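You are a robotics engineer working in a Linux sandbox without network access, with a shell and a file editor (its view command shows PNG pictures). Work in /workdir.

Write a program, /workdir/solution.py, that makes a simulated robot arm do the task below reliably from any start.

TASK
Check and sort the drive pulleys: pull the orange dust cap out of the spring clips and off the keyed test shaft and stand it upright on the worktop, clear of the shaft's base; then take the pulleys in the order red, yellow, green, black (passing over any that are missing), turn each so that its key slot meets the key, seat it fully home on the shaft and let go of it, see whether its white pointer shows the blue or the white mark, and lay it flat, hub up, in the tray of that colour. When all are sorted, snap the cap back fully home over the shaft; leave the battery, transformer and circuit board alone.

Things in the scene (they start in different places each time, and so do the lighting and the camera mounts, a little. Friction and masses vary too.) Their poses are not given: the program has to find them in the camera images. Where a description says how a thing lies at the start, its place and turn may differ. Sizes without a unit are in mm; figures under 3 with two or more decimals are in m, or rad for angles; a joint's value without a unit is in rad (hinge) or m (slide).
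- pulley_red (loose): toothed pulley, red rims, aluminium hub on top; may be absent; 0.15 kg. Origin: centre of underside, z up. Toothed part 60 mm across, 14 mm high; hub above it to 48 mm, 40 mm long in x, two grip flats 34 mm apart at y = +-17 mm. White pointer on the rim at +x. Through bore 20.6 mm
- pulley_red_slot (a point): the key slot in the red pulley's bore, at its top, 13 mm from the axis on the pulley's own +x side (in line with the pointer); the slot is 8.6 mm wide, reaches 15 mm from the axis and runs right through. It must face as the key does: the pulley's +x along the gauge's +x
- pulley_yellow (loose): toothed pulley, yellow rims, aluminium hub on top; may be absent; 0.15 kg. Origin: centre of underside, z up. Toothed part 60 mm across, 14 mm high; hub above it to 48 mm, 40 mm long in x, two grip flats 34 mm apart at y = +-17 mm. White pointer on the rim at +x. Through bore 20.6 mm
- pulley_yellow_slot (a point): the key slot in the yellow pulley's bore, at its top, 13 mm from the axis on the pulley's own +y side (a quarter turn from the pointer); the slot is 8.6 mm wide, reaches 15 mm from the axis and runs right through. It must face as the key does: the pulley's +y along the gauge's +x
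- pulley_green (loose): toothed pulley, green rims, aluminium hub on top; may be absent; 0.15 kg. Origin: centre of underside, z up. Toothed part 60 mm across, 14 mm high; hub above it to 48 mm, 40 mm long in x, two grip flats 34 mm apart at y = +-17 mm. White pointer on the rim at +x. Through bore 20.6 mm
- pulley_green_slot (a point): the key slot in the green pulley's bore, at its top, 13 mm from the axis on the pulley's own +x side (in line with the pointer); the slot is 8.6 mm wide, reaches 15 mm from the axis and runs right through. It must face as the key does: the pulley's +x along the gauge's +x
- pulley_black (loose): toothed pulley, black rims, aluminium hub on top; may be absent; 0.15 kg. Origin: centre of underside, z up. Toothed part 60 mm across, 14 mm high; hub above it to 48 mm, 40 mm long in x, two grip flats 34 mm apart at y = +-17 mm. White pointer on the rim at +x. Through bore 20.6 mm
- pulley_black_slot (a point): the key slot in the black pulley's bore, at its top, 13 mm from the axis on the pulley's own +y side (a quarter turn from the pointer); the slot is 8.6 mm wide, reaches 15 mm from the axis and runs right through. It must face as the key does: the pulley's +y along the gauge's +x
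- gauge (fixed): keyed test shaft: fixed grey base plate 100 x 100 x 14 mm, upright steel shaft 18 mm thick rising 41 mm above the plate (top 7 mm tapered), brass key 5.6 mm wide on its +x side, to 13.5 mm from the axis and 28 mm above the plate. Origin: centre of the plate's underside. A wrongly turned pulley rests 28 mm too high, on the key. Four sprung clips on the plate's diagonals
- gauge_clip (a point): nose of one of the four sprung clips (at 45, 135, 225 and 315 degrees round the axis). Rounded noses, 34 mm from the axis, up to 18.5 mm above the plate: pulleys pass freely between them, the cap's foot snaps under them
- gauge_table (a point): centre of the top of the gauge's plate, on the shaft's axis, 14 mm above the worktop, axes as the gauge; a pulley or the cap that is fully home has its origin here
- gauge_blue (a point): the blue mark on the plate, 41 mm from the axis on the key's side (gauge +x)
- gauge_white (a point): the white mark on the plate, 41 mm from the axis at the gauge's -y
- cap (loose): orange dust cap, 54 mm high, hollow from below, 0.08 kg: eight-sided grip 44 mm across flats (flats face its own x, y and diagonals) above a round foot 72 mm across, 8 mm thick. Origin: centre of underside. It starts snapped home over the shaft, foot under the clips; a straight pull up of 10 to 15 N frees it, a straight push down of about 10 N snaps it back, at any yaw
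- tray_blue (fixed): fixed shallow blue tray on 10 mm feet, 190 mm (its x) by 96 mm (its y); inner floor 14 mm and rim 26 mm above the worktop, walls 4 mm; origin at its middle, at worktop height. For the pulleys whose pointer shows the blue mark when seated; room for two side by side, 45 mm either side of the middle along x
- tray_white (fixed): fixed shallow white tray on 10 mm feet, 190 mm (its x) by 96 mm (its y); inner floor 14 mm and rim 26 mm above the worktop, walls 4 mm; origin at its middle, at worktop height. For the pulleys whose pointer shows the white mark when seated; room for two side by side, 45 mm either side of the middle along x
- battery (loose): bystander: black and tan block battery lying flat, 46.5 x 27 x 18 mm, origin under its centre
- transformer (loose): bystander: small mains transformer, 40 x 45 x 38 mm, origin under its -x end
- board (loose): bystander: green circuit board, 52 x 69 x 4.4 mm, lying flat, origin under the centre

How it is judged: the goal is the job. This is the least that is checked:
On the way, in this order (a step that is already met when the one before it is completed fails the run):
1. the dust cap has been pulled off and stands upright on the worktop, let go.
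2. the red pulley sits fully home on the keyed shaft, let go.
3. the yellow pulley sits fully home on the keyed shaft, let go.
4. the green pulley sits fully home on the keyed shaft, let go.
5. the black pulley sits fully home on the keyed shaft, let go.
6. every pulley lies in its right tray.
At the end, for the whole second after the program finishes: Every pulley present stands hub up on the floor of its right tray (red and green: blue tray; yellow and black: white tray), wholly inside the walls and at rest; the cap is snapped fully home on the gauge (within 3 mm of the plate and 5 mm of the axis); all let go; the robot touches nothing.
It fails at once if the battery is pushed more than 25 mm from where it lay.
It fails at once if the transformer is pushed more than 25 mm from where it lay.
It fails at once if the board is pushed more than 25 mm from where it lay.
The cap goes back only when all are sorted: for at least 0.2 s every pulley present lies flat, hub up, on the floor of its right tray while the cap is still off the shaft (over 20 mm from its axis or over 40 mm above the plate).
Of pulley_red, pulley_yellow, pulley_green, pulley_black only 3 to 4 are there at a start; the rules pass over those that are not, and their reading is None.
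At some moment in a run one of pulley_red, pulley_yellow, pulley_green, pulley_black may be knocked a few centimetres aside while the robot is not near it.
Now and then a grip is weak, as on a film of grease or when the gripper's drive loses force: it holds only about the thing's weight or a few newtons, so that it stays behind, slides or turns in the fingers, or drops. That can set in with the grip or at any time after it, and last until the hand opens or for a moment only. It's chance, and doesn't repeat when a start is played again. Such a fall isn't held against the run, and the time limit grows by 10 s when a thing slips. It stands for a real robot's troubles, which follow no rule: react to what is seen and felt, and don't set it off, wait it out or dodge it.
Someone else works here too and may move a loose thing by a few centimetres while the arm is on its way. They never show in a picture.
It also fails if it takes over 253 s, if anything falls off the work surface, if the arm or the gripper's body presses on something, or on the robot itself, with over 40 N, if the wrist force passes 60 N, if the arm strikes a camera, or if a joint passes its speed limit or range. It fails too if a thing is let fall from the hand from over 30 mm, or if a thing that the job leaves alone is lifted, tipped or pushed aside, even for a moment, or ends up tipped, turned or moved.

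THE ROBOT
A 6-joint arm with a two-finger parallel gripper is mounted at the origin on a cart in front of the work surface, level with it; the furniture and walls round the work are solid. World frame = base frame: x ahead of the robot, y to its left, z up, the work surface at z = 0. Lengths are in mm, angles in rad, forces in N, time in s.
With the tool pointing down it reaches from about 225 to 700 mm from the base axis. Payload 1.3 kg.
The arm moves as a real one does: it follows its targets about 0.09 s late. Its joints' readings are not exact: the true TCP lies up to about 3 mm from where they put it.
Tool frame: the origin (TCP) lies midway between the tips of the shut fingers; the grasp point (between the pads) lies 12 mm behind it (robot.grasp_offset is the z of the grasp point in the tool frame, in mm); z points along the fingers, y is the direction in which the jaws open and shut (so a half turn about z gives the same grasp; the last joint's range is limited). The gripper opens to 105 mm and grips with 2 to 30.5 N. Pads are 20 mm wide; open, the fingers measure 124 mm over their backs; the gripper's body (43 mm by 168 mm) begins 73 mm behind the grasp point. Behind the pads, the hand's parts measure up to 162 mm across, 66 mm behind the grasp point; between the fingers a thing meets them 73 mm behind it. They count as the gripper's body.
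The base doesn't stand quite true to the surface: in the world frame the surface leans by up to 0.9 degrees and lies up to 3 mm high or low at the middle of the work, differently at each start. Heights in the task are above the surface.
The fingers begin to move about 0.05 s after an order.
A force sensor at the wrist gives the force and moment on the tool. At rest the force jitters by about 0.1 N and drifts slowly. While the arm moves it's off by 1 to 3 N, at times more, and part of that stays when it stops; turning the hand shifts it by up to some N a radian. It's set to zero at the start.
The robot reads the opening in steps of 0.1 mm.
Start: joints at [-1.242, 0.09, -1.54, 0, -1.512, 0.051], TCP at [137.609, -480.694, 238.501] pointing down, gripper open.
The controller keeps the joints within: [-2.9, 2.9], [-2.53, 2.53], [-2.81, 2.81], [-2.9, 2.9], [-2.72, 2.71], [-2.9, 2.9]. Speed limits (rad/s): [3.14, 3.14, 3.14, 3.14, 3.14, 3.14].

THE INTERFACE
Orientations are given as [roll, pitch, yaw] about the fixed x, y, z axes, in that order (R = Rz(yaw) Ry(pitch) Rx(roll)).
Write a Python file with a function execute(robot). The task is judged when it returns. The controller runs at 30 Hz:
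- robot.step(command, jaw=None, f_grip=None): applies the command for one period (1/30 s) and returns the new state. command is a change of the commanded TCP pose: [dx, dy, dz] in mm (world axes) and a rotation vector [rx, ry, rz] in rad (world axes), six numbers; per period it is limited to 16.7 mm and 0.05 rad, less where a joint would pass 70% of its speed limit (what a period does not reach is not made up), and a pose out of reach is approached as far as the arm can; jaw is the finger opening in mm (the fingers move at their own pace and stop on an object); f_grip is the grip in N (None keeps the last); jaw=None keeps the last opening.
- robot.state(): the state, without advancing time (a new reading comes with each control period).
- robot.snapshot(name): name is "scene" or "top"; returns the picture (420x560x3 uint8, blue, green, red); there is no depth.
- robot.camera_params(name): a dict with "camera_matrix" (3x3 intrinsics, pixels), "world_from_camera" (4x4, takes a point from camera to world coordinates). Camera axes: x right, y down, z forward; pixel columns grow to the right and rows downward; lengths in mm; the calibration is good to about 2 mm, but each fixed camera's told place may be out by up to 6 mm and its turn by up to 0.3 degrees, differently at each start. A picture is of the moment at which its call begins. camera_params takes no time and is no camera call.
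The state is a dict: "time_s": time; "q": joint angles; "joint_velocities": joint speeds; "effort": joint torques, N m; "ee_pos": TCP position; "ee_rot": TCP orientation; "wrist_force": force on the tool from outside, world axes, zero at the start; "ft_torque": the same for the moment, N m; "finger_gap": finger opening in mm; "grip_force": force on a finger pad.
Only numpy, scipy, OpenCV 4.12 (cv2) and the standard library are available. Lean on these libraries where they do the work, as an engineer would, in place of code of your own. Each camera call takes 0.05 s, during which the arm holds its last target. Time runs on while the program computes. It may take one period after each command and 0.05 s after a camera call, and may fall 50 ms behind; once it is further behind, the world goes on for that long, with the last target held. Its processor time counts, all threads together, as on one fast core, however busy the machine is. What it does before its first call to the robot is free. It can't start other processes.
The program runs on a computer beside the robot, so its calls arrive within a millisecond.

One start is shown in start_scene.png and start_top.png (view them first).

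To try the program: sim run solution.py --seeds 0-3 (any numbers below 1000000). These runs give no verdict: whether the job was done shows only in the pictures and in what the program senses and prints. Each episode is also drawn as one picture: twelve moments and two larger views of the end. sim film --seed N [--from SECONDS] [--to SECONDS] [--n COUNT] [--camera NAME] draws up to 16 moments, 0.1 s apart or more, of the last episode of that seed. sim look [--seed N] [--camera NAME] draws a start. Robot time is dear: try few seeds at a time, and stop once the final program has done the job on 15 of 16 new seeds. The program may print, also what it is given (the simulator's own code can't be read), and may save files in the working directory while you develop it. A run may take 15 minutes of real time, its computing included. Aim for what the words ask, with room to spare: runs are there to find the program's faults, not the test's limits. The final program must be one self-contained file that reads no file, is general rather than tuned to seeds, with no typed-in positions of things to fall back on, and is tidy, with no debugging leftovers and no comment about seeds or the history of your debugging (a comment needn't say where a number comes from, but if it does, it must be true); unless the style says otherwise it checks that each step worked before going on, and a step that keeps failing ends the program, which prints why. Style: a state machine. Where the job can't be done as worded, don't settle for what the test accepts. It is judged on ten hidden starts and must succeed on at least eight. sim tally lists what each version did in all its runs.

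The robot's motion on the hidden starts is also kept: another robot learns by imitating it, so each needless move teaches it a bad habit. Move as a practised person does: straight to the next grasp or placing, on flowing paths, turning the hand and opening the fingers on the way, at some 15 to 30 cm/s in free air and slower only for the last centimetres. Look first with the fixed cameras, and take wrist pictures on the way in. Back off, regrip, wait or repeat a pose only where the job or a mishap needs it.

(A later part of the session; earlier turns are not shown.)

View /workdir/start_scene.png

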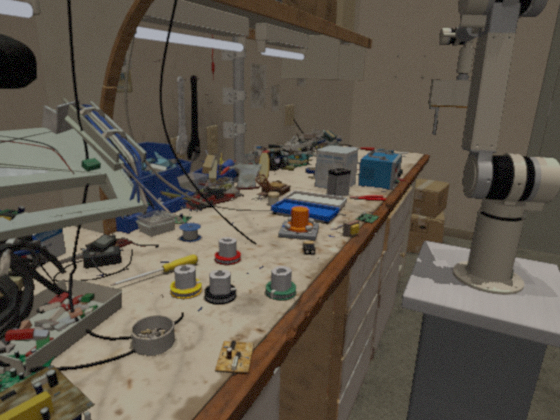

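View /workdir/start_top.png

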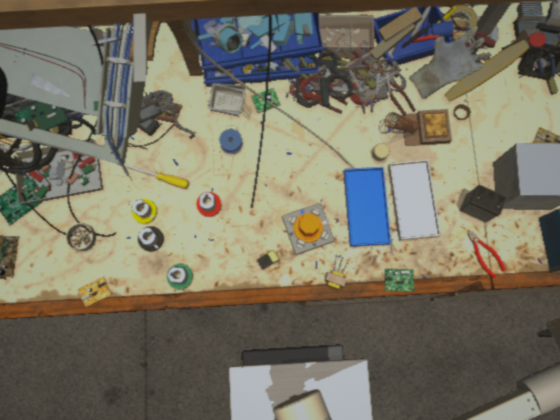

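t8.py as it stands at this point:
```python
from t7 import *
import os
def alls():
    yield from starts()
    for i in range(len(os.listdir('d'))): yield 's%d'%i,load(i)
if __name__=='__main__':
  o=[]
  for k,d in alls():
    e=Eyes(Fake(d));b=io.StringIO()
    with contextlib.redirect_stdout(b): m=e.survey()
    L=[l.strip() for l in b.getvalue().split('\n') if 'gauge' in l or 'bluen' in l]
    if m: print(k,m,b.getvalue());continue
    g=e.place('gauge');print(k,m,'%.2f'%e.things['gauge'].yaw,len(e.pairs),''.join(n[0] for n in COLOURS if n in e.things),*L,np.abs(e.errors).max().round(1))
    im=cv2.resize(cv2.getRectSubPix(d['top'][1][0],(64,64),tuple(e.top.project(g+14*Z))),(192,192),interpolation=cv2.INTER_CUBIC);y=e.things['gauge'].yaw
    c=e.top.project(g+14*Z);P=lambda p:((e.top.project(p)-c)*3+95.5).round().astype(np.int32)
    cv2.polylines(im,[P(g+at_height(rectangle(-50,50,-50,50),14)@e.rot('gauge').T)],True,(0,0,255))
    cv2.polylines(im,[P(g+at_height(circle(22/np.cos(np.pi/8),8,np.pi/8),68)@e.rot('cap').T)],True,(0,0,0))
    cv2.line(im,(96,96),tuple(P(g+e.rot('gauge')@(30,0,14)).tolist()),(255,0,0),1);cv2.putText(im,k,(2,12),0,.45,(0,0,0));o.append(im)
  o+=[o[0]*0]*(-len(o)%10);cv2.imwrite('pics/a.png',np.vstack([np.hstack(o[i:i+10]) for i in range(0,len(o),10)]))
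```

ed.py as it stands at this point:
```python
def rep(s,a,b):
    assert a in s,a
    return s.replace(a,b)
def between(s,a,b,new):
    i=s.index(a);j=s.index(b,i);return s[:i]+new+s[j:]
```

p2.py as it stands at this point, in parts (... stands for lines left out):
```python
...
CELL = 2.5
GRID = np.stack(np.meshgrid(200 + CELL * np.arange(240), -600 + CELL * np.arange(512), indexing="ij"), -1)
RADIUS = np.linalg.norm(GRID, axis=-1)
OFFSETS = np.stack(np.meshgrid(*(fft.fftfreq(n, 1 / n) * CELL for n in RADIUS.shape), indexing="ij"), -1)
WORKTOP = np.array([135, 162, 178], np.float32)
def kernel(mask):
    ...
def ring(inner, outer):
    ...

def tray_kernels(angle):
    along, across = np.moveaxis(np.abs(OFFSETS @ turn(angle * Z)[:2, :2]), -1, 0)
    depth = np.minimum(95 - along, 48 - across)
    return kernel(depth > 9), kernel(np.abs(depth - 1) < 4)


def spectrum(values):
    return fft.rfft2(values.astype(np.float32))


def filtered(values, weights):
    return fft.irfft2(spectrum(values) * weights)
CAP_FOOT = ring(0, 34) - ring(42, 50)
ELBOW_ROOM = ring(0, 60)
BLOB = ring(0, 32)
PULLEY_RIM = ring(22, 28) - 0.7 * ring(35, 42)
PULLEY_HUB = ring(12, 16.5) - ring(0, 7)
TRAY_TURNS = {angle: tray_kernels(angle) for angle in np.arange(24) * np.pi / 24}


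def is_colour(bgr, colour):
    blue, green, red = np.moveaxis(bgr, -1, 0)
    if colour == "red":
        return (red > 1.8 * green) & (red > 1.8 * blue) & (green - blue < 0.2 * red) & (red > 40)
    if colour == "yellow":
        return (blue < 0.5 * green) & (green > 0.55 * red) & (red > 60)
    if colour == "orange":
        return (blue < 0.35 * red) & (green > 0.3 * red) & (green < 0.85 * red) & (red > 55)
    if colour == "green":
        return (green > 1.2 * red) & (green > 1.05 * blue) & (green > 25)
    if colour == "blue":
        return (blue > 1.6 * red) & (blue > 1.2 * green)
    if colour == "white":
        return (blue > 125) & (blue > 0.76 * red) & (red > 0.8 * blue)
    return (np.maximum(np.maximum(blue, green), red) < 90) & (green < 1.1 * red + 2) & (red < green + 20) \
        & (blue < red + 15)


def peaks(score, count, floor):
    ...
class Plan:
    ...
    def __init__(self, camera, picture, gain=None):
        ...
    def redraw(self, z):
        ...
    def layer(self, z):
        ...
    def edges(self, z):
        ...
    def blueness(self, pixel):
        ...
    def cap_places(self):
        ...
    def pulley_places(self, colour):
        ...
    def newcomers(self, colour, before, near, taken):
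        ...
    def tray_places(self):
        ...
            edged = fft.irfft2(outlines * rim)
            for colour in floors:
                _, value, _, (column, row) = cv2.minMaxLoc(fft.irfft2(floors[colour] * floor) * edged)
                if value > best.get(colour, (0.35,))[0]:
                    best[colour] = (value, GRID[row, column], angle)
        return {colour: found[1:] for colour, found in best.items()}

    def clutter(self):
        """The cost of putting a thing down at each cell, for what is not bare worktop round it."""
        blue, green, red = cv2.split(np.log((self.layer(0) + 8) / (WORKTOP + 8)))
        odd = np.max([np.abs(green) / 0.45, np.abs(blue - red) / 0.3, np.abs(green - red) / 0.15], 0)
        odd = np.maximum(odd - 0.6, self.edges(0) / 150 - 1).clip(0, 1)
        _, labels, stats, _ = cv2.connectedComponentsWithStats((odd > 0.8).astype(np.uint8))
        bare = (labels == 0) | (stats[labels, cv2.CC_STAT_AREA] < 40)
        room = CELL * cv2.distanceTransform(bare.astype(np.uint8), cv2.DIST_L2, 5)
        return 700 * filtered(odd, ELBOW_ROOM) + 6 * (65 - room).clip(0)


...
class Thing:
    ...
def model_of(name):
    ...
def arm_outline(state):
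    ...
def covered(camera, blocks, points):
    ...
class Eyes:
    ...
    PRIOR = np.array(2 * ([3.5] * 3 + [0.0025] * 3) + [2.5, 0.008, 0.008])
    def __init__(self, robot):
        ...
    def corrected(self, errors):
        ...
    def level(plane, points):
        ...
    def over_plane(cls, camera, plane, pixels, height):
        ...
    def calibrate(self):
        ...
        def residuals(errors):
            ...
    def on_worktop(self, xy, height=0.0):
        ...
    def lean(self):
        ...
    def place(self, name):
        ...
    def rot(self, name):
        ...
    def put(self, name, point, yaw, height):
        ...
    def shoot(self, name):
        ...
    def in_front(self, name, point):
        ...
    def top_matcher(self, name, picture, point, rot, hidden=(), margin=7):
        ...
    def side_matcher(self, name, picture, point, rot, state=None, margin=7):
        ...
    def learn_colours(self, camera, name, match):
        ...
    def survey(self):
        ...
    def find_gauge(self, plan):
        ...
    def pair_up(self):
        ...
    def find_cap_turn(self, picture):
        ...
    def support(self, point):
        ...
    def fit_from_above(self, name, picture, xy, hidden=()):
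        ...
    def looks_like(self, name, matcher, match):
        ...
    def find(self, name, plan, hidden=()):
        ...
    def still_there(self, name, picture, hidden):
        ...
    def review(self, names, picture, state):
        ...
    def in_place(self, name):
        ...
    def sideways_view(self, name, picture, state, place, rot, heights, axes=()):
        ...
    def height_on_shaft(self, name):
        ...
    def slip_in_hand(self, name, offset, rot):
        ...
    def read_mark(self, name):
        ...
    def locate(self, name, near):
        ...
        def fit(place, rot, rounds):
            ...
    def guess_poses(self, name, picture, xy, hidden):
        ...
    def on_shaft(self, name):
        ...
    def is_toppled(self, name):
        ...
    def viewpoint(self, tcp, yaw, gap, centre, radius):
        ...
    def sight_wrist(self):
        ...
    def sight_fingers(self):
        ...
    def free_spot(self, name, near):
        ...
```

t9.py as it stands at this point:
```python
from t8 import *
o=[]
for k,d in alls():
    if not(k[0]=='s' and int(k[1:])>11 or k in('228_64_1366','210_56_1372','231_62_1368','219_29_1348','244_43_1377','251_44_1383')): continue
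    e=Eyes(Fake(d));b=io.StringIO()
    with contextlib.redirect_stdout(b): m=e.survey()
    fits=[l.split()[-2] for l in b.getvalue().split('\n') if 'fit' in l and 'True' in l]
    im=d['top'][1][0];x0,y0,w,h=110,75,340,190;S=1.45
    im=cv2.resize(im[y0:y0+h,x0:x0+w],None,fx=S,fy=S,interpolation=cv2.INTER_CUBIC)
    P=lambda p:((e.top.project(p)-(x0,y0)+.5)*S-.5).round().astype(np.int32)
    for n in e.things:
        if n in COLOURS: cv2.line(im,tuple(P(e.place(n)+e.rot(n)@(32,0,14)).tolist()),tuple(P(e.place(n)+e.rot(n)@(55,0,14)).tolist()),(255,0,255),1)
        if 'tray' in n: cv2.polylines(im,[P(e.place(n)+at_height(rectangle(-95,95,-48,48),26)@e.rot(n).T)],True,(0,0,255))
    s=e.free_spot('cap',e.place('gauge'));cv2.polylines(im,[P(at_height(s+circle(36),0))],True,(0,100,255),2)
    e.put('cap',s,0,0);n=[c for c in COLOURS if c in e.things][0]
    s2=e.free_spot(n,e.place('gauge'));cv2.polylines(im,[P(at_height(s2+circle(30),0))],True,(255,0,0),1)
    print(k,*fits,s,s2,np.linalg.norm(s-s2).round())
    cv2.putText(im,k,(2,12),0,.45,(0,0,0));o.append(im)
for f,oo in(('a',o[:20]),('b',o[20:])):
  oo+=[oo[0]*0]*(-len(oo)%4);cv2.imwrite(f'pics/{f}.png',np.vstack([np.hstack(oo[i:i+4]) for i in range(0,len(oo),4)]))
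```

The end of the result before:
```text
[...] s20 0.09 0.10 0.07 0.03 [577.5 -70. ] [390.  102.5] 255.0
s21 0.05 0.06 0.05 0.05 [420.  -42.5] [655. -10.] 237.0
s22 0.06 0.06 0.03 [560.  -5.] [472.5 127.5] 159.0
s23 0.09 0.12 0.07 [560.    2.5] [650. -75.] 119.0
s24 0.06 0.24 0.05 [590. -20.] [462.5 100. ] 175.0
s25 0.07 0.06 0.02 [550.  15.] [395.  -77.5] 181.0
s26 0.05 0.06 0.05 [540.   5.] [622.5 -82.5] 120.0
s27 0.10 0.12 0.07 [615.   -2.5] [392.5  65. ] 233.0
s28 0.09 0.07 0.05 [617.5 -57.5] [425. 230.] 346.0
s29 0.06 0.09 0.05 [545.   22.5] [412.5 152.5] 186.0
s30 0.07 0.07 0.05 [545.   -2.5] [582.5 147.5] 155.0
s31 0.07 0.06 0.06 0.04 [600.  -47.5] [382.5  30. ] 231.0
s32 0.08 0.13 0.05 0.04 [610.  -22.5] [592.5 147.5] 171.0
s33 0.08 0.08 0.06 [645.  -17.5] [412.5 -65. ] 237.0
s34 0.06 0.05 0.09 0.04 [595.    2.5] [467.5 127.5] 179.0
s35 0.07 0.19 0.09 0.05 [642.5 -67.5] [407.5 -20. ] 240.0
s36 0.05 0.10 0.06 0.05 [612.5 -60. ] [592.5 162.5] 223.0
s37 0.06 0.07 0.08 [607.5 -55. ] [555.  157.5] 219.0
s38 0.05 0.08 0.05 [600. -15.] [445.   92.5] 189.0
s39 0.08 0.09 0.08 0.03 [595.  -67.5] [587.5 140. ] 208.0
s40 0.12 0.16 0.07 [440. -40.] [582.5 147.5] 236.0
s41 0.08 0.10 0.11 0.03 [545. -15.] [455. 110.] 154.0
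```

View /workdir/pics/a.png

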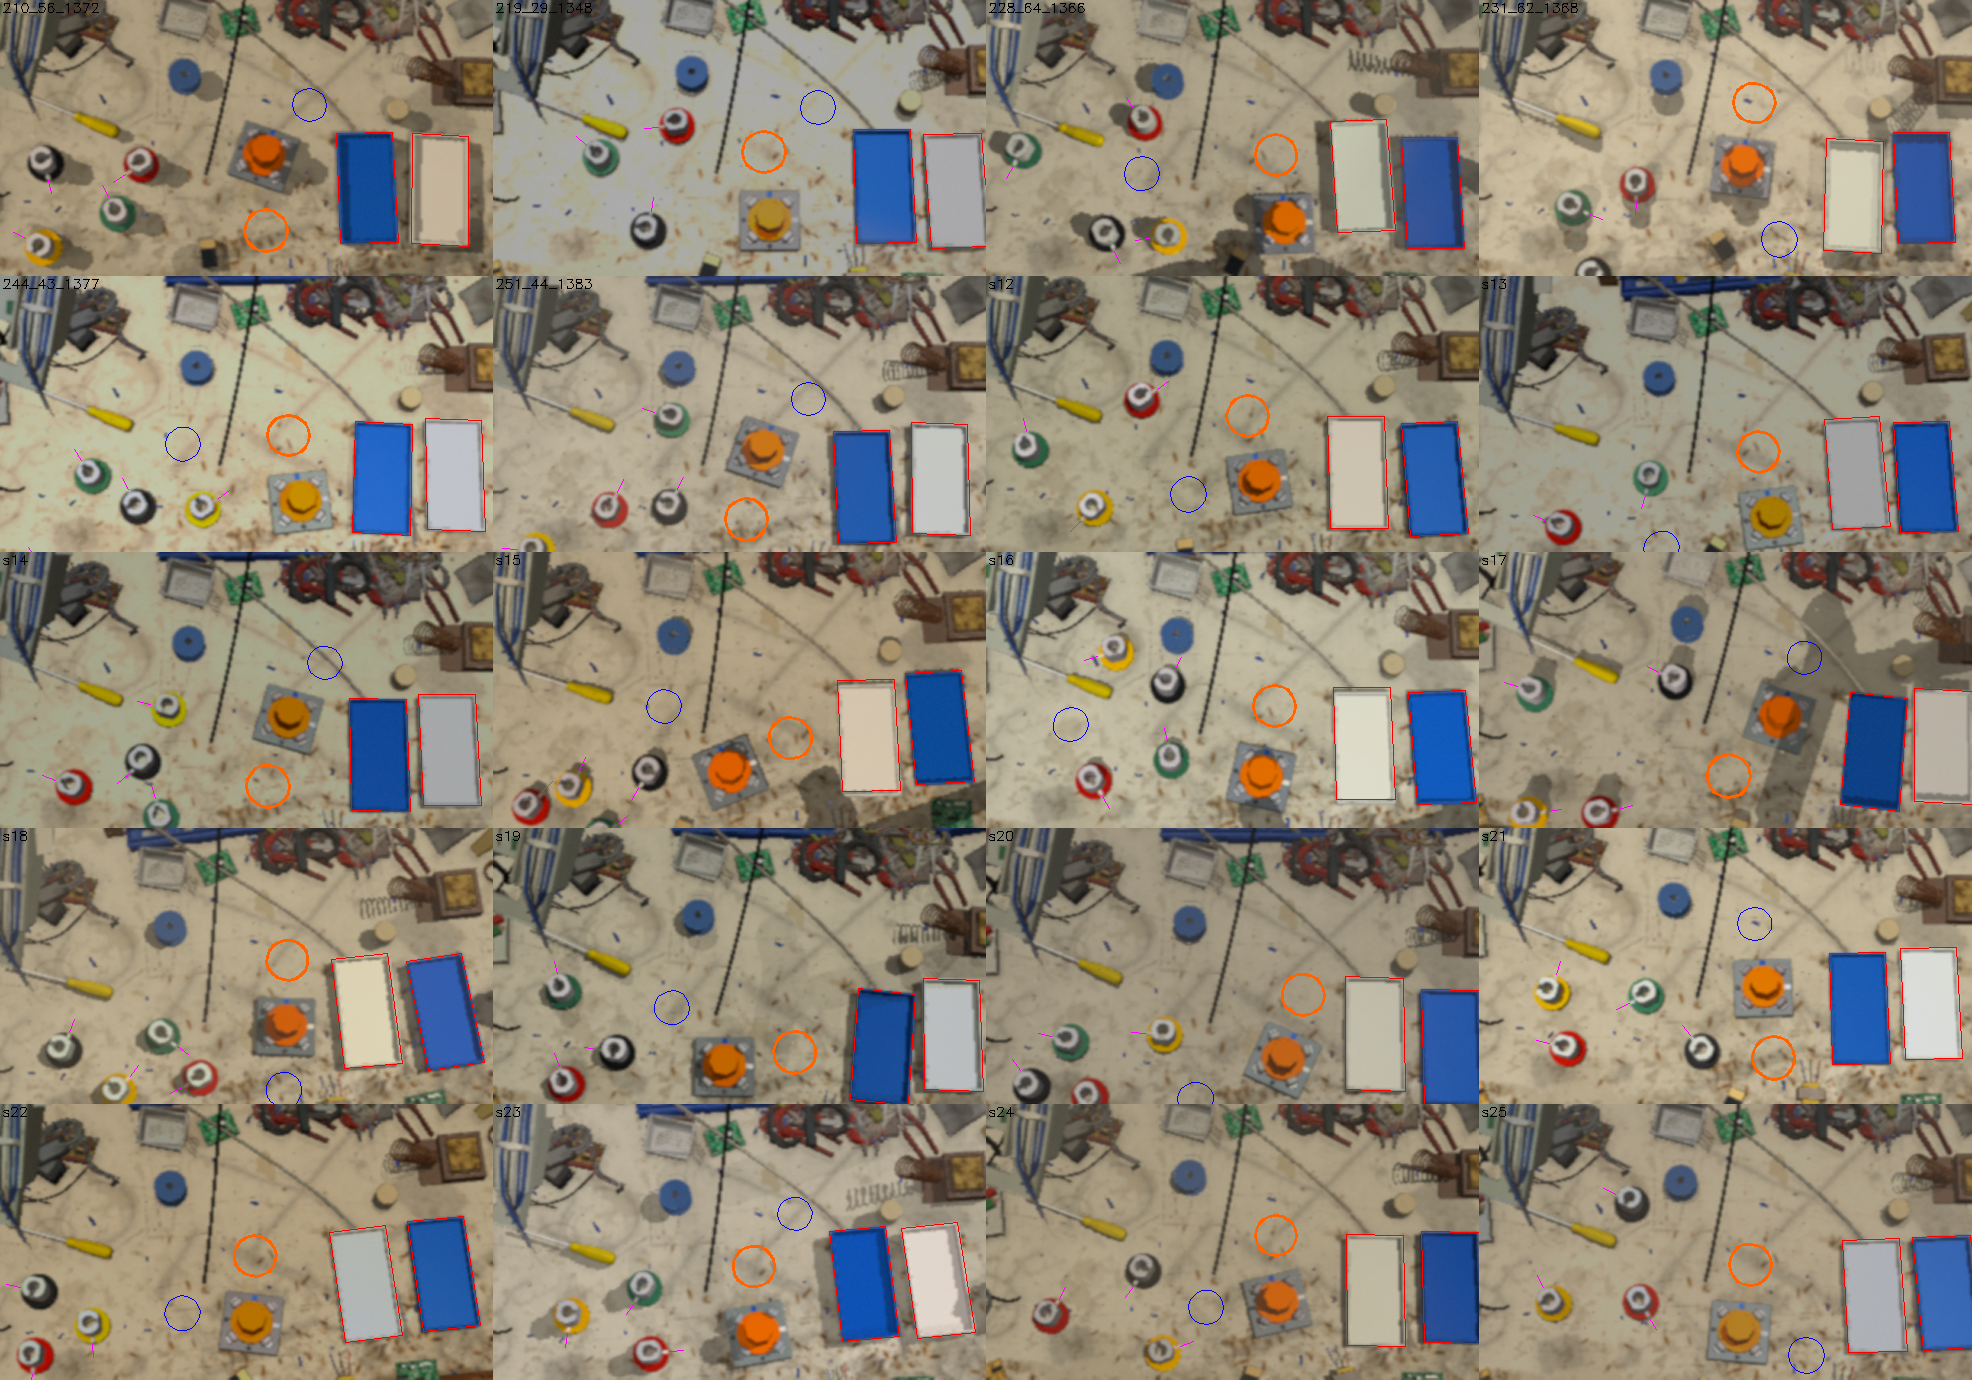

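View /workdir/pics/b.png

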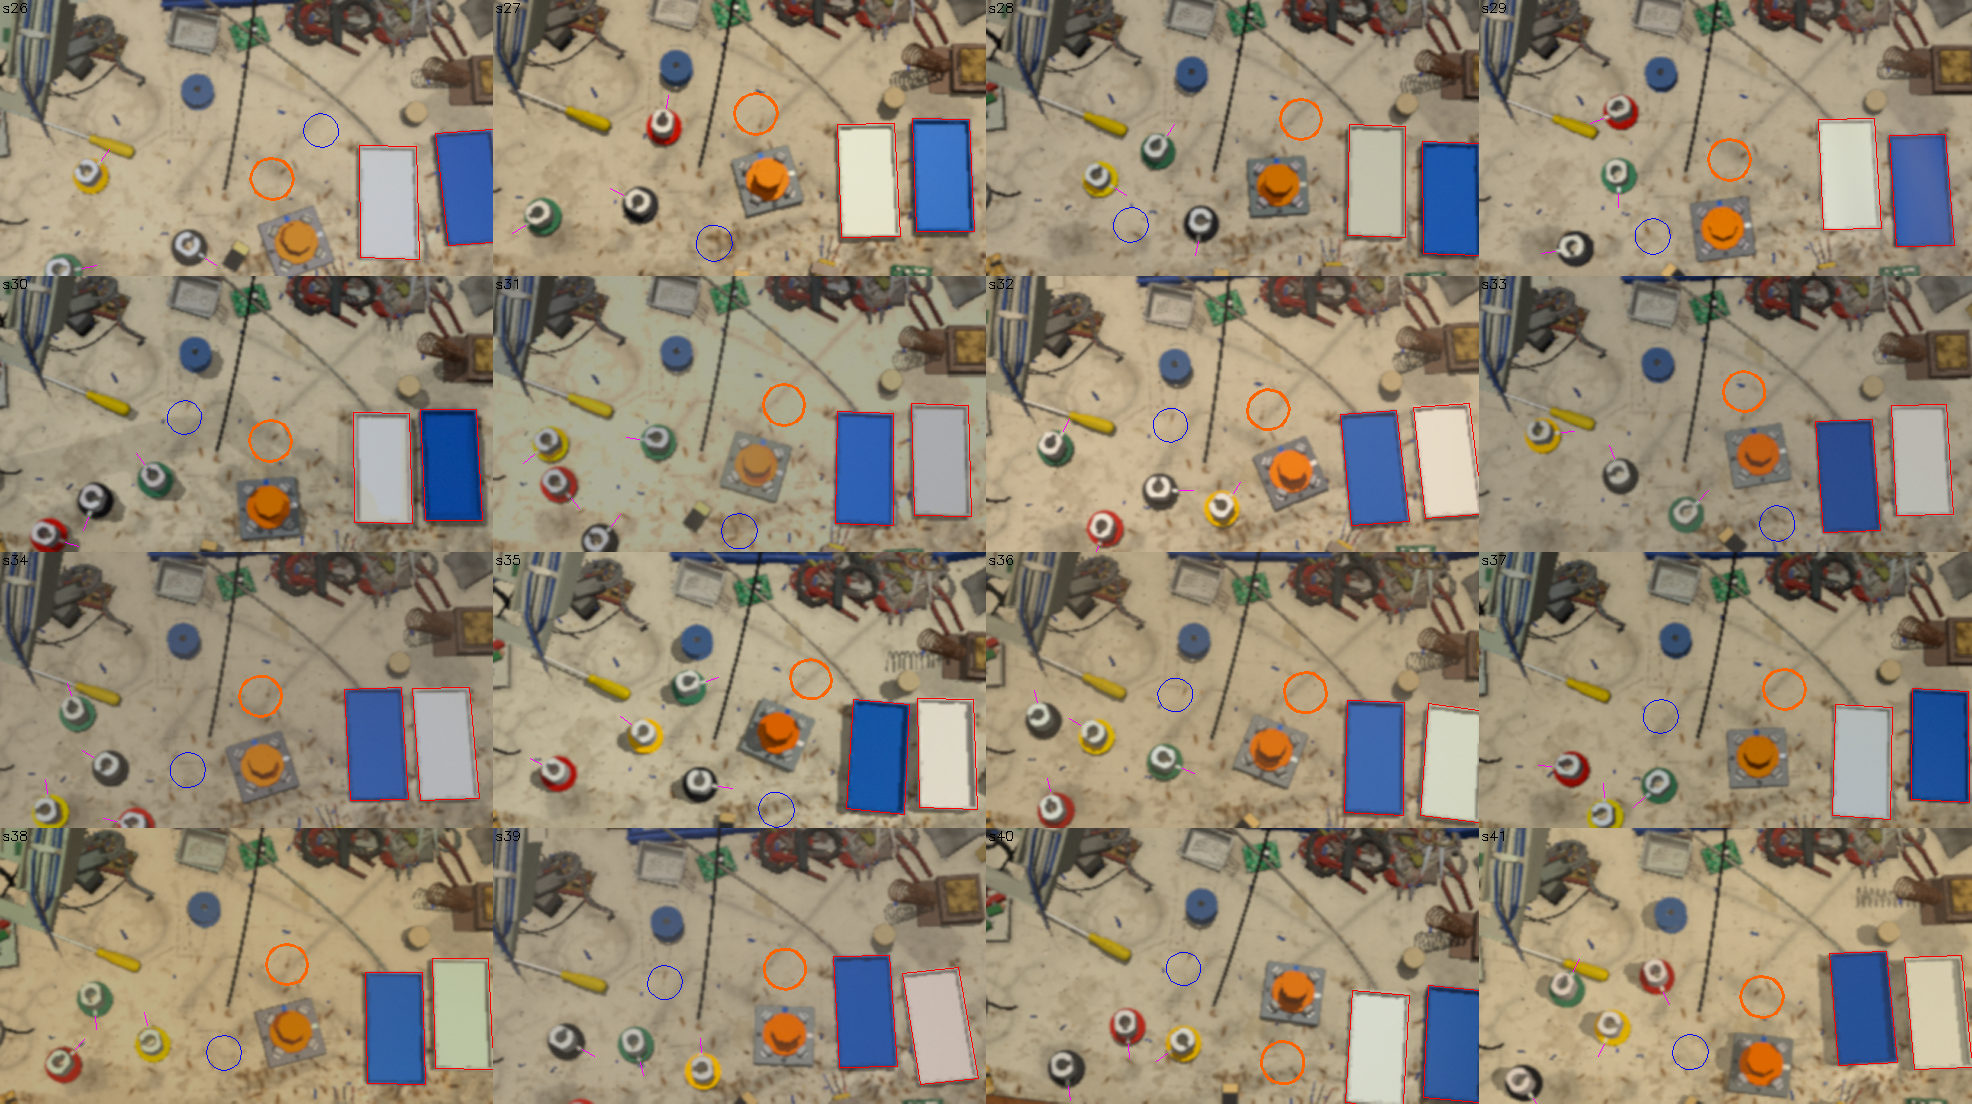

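```bash
cd /workdir; export OPENBLAS_NUM_THREADS=1; awk '/^seed 22/,/^seed 24/' o.txt | grep -E 'found|down|pose|s, ' | head -50; cat > t10.py <<'E'
from t8 import *
D=dict(alls());o=[]
for k in('s14','s35'):
    d=D[k];p,(im,)=d['top'][0],d['top'][1][:1]
    a=rect(p,im,480,860,-250,150,0,.5);b=rect(d['scene'][0],d['scene'][1][0],480,860,-250,150,0,.5);o.append(np.hstack([a,b]))
cv2.imwrite('pics/a.png',np.vstack(o))
cv2.imwrite('pics/b.png',cv2.resize(D['s14']['scene'][1][0],None,fx=3,fy=3,interpolation=cv2.INTER_CUBIC))
E
python3 t10.py
```

View /workdir/pics/a.png

View /workdir/pics/b.png

```text
seed 22: ran (60.21 s, 0.34 s of it while the program computed)
       down -0.4
       down -0.0
       down -0.1
       down -0.4
       down -0.4
seed 23: ran (88.99 s, 5.99 s of it while the program computed)
    4.5 s, cap: slid 23 mm down the fingers
    4.5 s, cap: it slipped out of the fingers
          pose [554.39  -7.    14.1 ] [ 0.02 -0.03  1.  ] [0.44 0.31] 0.17
       found cap [554.37  -7.39  14.39] Thing(pixel=array([291.75, 182.09]), height=14.0, yaw=np.float64(0.1308996938995747), tilt=(0.0, 0.0, 0.0))
       down -0.1
    19.1 s, red: it won't go down the shaft
       down 27.6
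          pose [660.21 -87.74  12.36] [-0.32  0.16  0.93] [0.52 0.37] 0.05
          pose [659.93 -88.1   12.4 ] [-0.31  0.19  0.93] [0.64 0.48] 0.13
          pose [660.11 -87.81  12.29] [-0.32  0.17  0.93] [0.6  0.42] 0.08
          pose [660.17 -88.08  12.06] [-0.3   0.18  0.94] [1.04 0.56] 0.25
       found red [660.21 -87.74  12.36] Thing(pixel=array([324.23, 142.54]), height=np.float64(11.377913733528926), yaw=np.float64(1.2225094897760063), tilt=(np.float64(-0.16458656851544157), np.float64(-0.32277031821408786), np.float64(0.0)))
    30.3 s, red: it won't go down the shaft
       down 17.8
          pose [657.57 -90.8   11.94] [-0.31  0.15  0.94] [0.5  0.37] 0.05
          pose [657.38 -91.08  12.15] [-0.3   0.17  0.94] [0.64 0.46] 0.13
          pose [657.6  -90.85  11.96] [-0.31  0.16  0.94] [0.49 0.37] 0.05
          pose [657.47 -90.76  11.85] [-0.31  0.15  0.94] [0.65 0.42] 0.1
       found red [657.6  -90.85  11.96] Thing(pixel=array([325.4 , 143.69]), height=np.float64(10.988358469436374), yaw=np.float64(1.21100318456824), tilt=(np.float64(-0.15602193636513237), np.float64(-0.3140580222407177), np.float64(0.0)))
    41.8 s, red: it won't go down the shaft
       down 17.7
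          pose [657.9  -90.96  12.07] [-0.31  0.16  0.94] [0.48 0.36] 0.05
          pose [657.66 -91.14  12.22] [-0.3   0.18  0.94] [0.63 0.45] 0.13
          pose [657.88 -90.92  12.06] [-0.31  0.16  0.94] [0.48 0.36] 0.05
          pose [657.89 -90.81  12.04] [-0.31  0.16  0.94] [0.62 0.41] 0.09
       found red [657.88 -90.92  12.06] Thing(pixel=array([325.43, 143.63]), height=np.float64(11.084348063741627), yaw=np.float64(1.2172898843706068), tilt=(np.float64(-0.158677652731888), np.float64(-0.3145013661708106), np.float64(0.0)))
    53.2 s, red: it won't go down the shaft
       down 17.7
          pose [657.72 -90.99  12.13] [-0.31  0.16  0.94] [0.47 0.36] 0.05
          pose [657.54 -91.21  12.21] [-0.3   0.17  0.94] [0.62 0.46] 0.12
          pose [657.69 -91.01  12.14] [-0.31  0.16  0.94] [0.48 0.35] 0.05
          pose [638.51 -90.12  27.34] [0.47 0.21 0.86] [1.6  0.98] 0.51
       found red [657.72 -90.99  12.13] Thing(pixel=array([325.46, 143.73]), height=np.float64(11.15030893918549), yaw=np.float64(1.216436324774025), tilt=(np.float64(-0.15605049974277996), np.float64(-0.31283442860703), np.float64(0.0)))
    64.6 s, red: it won't go down the shaft
       down 17.8
          pose [658.89 -90.97  12.28] [-0.31  0.16  0.94] [0.49 0.36] 0.05
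          pose [658.74 -91.29  12.31] [-0.31  0.18  0.93] [0.62 0.46] 0.12
          pose [658.93 -91.02  12.27] [-0.31  0.16  0.94] [0.49 0.36] 0.05
          pose [658.78 -90.92  12.21] [-0.31  0.16  0.94] [0.64 0.43] 0.1
       found red [658.93 -91.02  12.27] Thing(pixel=array([325.47, 143.28]), height=np.float64(11.291436878929789), yaw=np.float64(1.2085733573091666), tilt=(np.float64(-0.16275061420564085), np.float64(-0.31781624078491166), np.float64(0.0)))
    76.0 s, red: it won't go down the shaft
       down 17.6
          pose [658.17 -91.37  12.1 ] [-0.31  0.16  0.94] [0.5  0.36] 0.05
```

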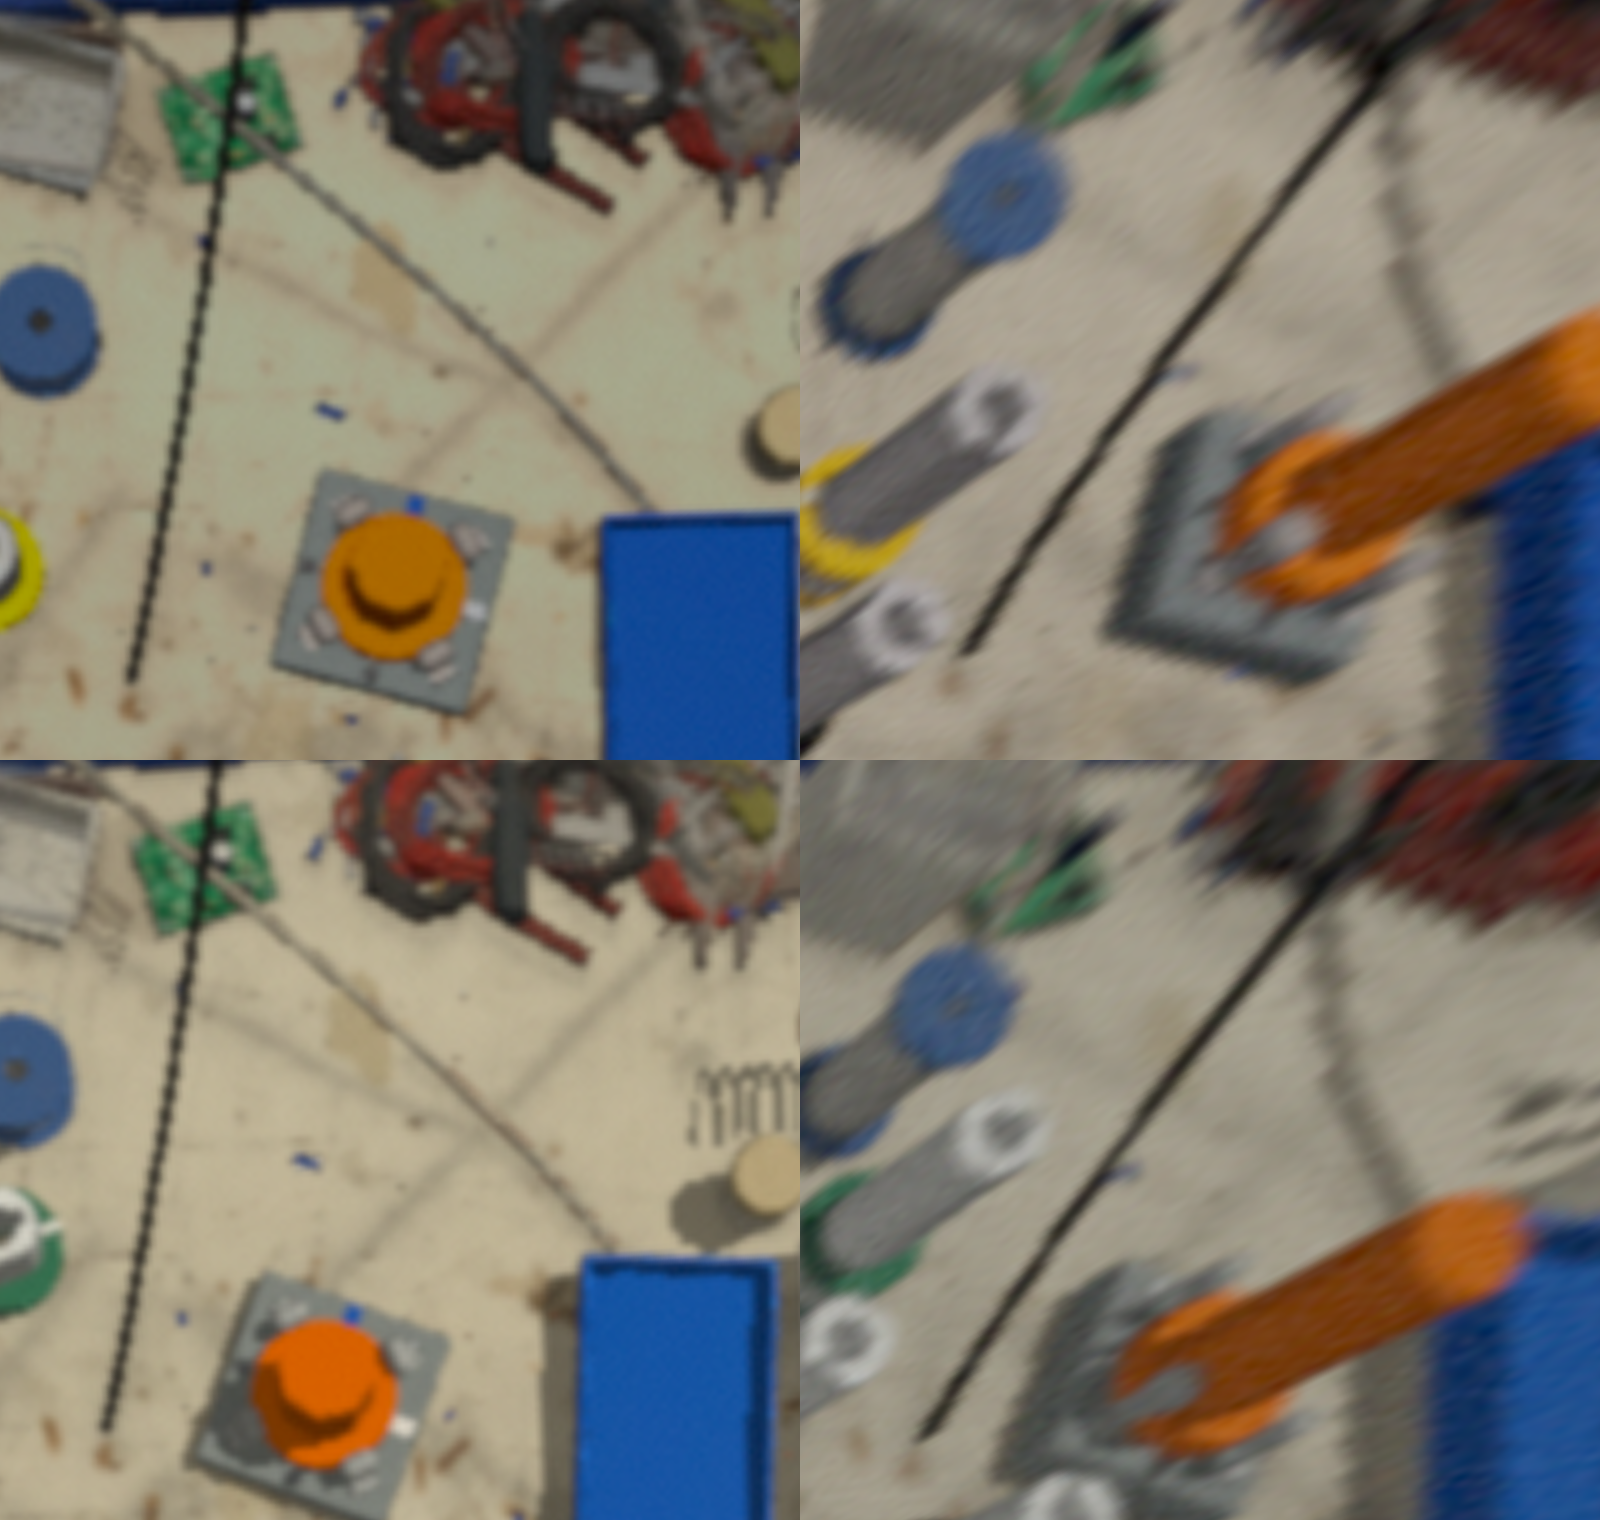

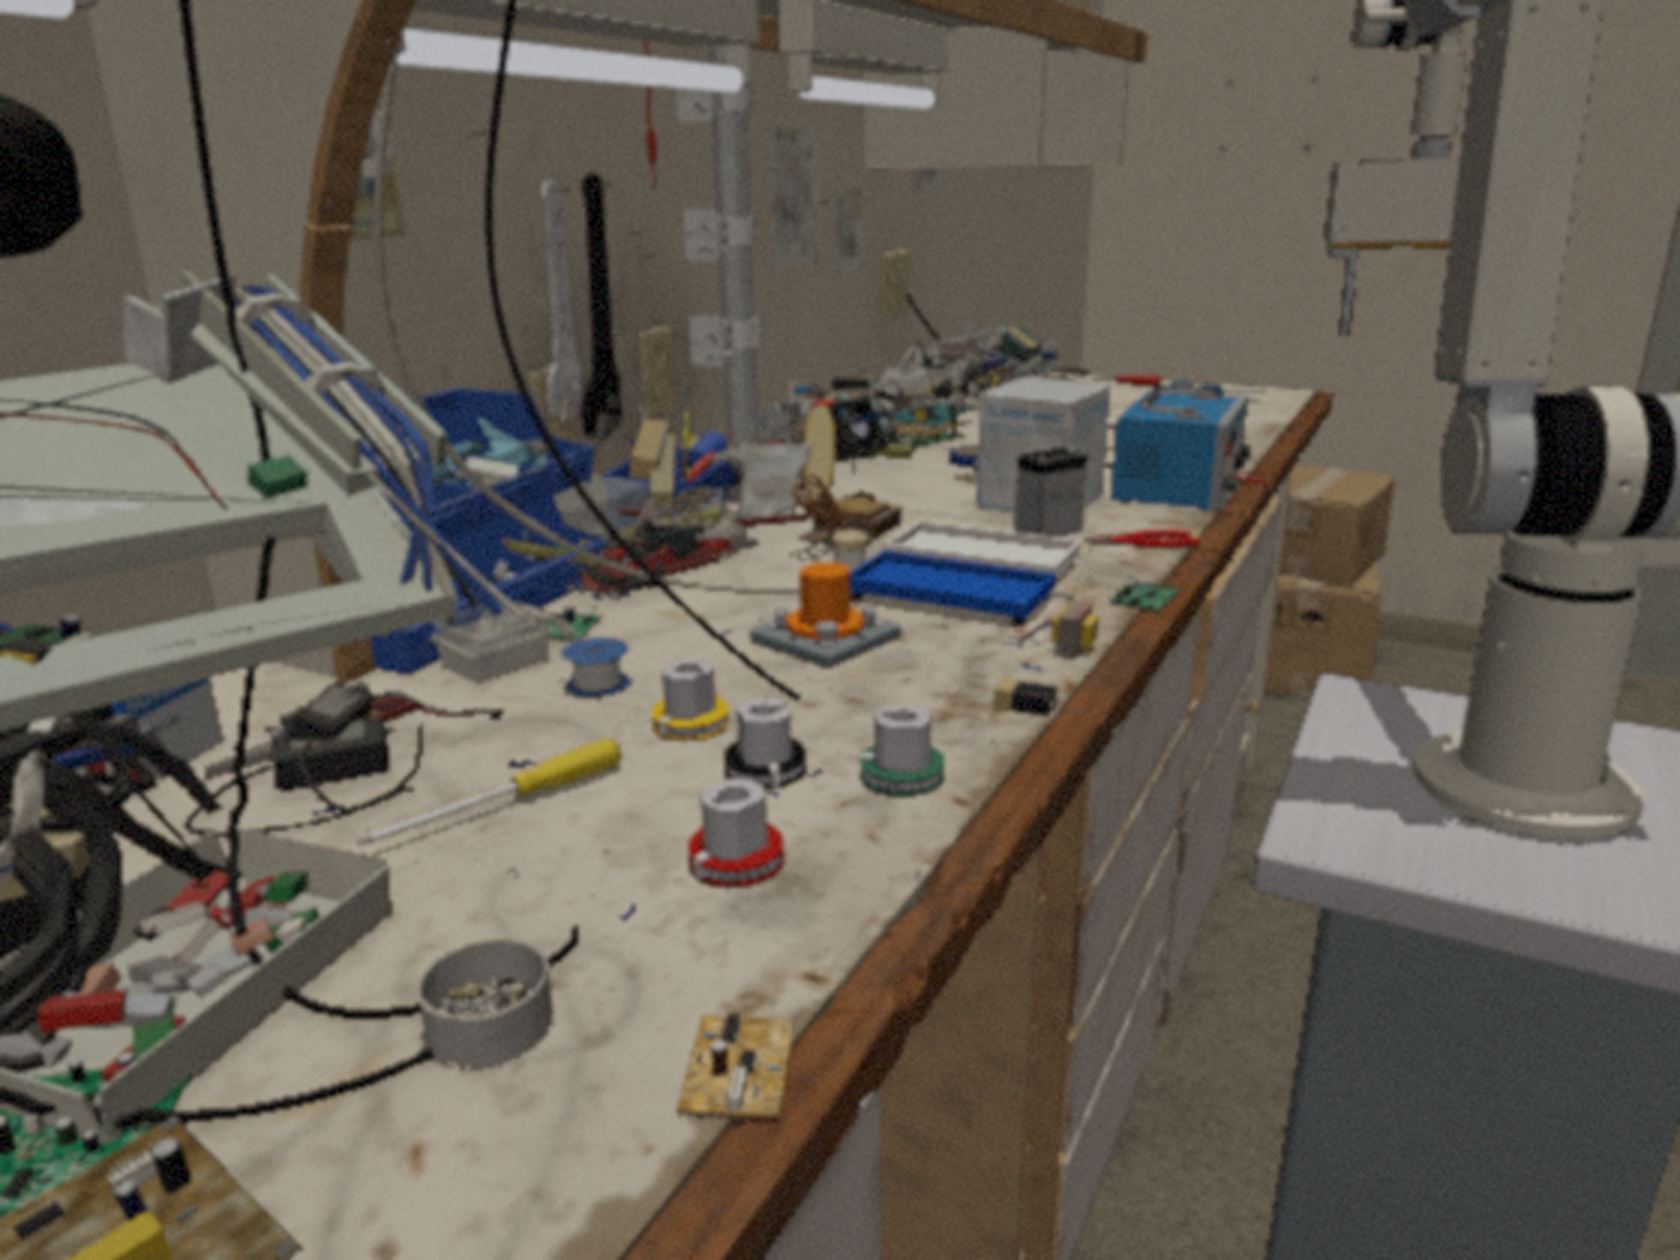

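```bash
cd /workdir; export OPENBLAS_NUM_THREADS=1; cat > e.py <<'E'
from ed import *
s=open('p2.py').read()
s=rep(s,'''def spectrum(values):''','''def stroke(angle):
    along, across = np.moveaxis(np.abs(OFFSETS @ turn(angle * Z)[:2, :2]), -1, 0)
    return kernel((along < 35) & (across < CELL / 2))


def spectrum(values):''')
s=rep(s,'''

def is_colour(''','''STROKES = [stroke(angle) for angle in np.arange(18) * np.pi / 18]


def is_colour(''')
s=rep(s,'''    def clutter(self):''','''    def wires(self):
        """Where long, thin, dark lines run."""
        grey = np.log(self.layer(0) @ np.ones(3, np.float32) + 24)
        ridges = cv2.morphologyEx(grey, cv2.MORPH_BLACKHAT, np.ones((4, 4), np.uint8), anchor=(-1, -1))
        ridges = spectrum(cv2.dilate((ridges / 0.12).clip(0, 1), np.ones((2, 2), np.uint8)))
        return np.max([fft.irfft2(ridges * weights) for weights in STROKES], 0)

    def clutter(self):''')
s=rep(s,'''        ridges = cv2.morphologyEx(grey, cv2.MORPH_BLACKHAT, np.ones((4, 4), np.uint8), anchor=(-1, -1))
''','''        ridges = cv2.morphologyEx(grey, cv2.MORPH_BLACKHAT, cv2.getStructuringElement(cv2.MORPH_ELLIPSE, (5, 5)))
''')
open('p2.py','w').write(s)
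E
python3 e.py; cat > t10.py <<'E'
from t8 import *
D=dict(alls());o=[]
for k in['s14','s35','210_56_1372','s17','s18','s28','s31','219_29_1348','s27','s16','s20','s32']:
    e=Eyes(Fake(D[k]));pl=Plan(e.top,D[k]['top'][1][0]);t=time.process_time();w=pl.wires();print(time.process_time()-t)
    im=np.clip(pl.layer(0),0,255).astype(np.uint8);im[w>.7]=(0,255,255);im[w>.85]=(0,0,255);im[w>.95]=(255,0,255)
    o.append(cv2.resize(im[::-1,::-1][:220,80:400],None,fx=1.5,fy=1.5))
cv2.imwrite('pics/a.png',np.vstack([np.hstack(o[i:i+4]) for i in range(0,12,4)]))
E
python3 t10.py
```

View /workdir/pics/a.png

```text
0.14875908800000026
0.09707003800000003
0.07611239399999992
0.06204701100000021
0.06983097000000038
0.06258999500000018
0.05545905799999984
0.05660956100000014
0.06047593399999984
0.06304570499999951
0.059619543000000164
0.06029611399999979
```

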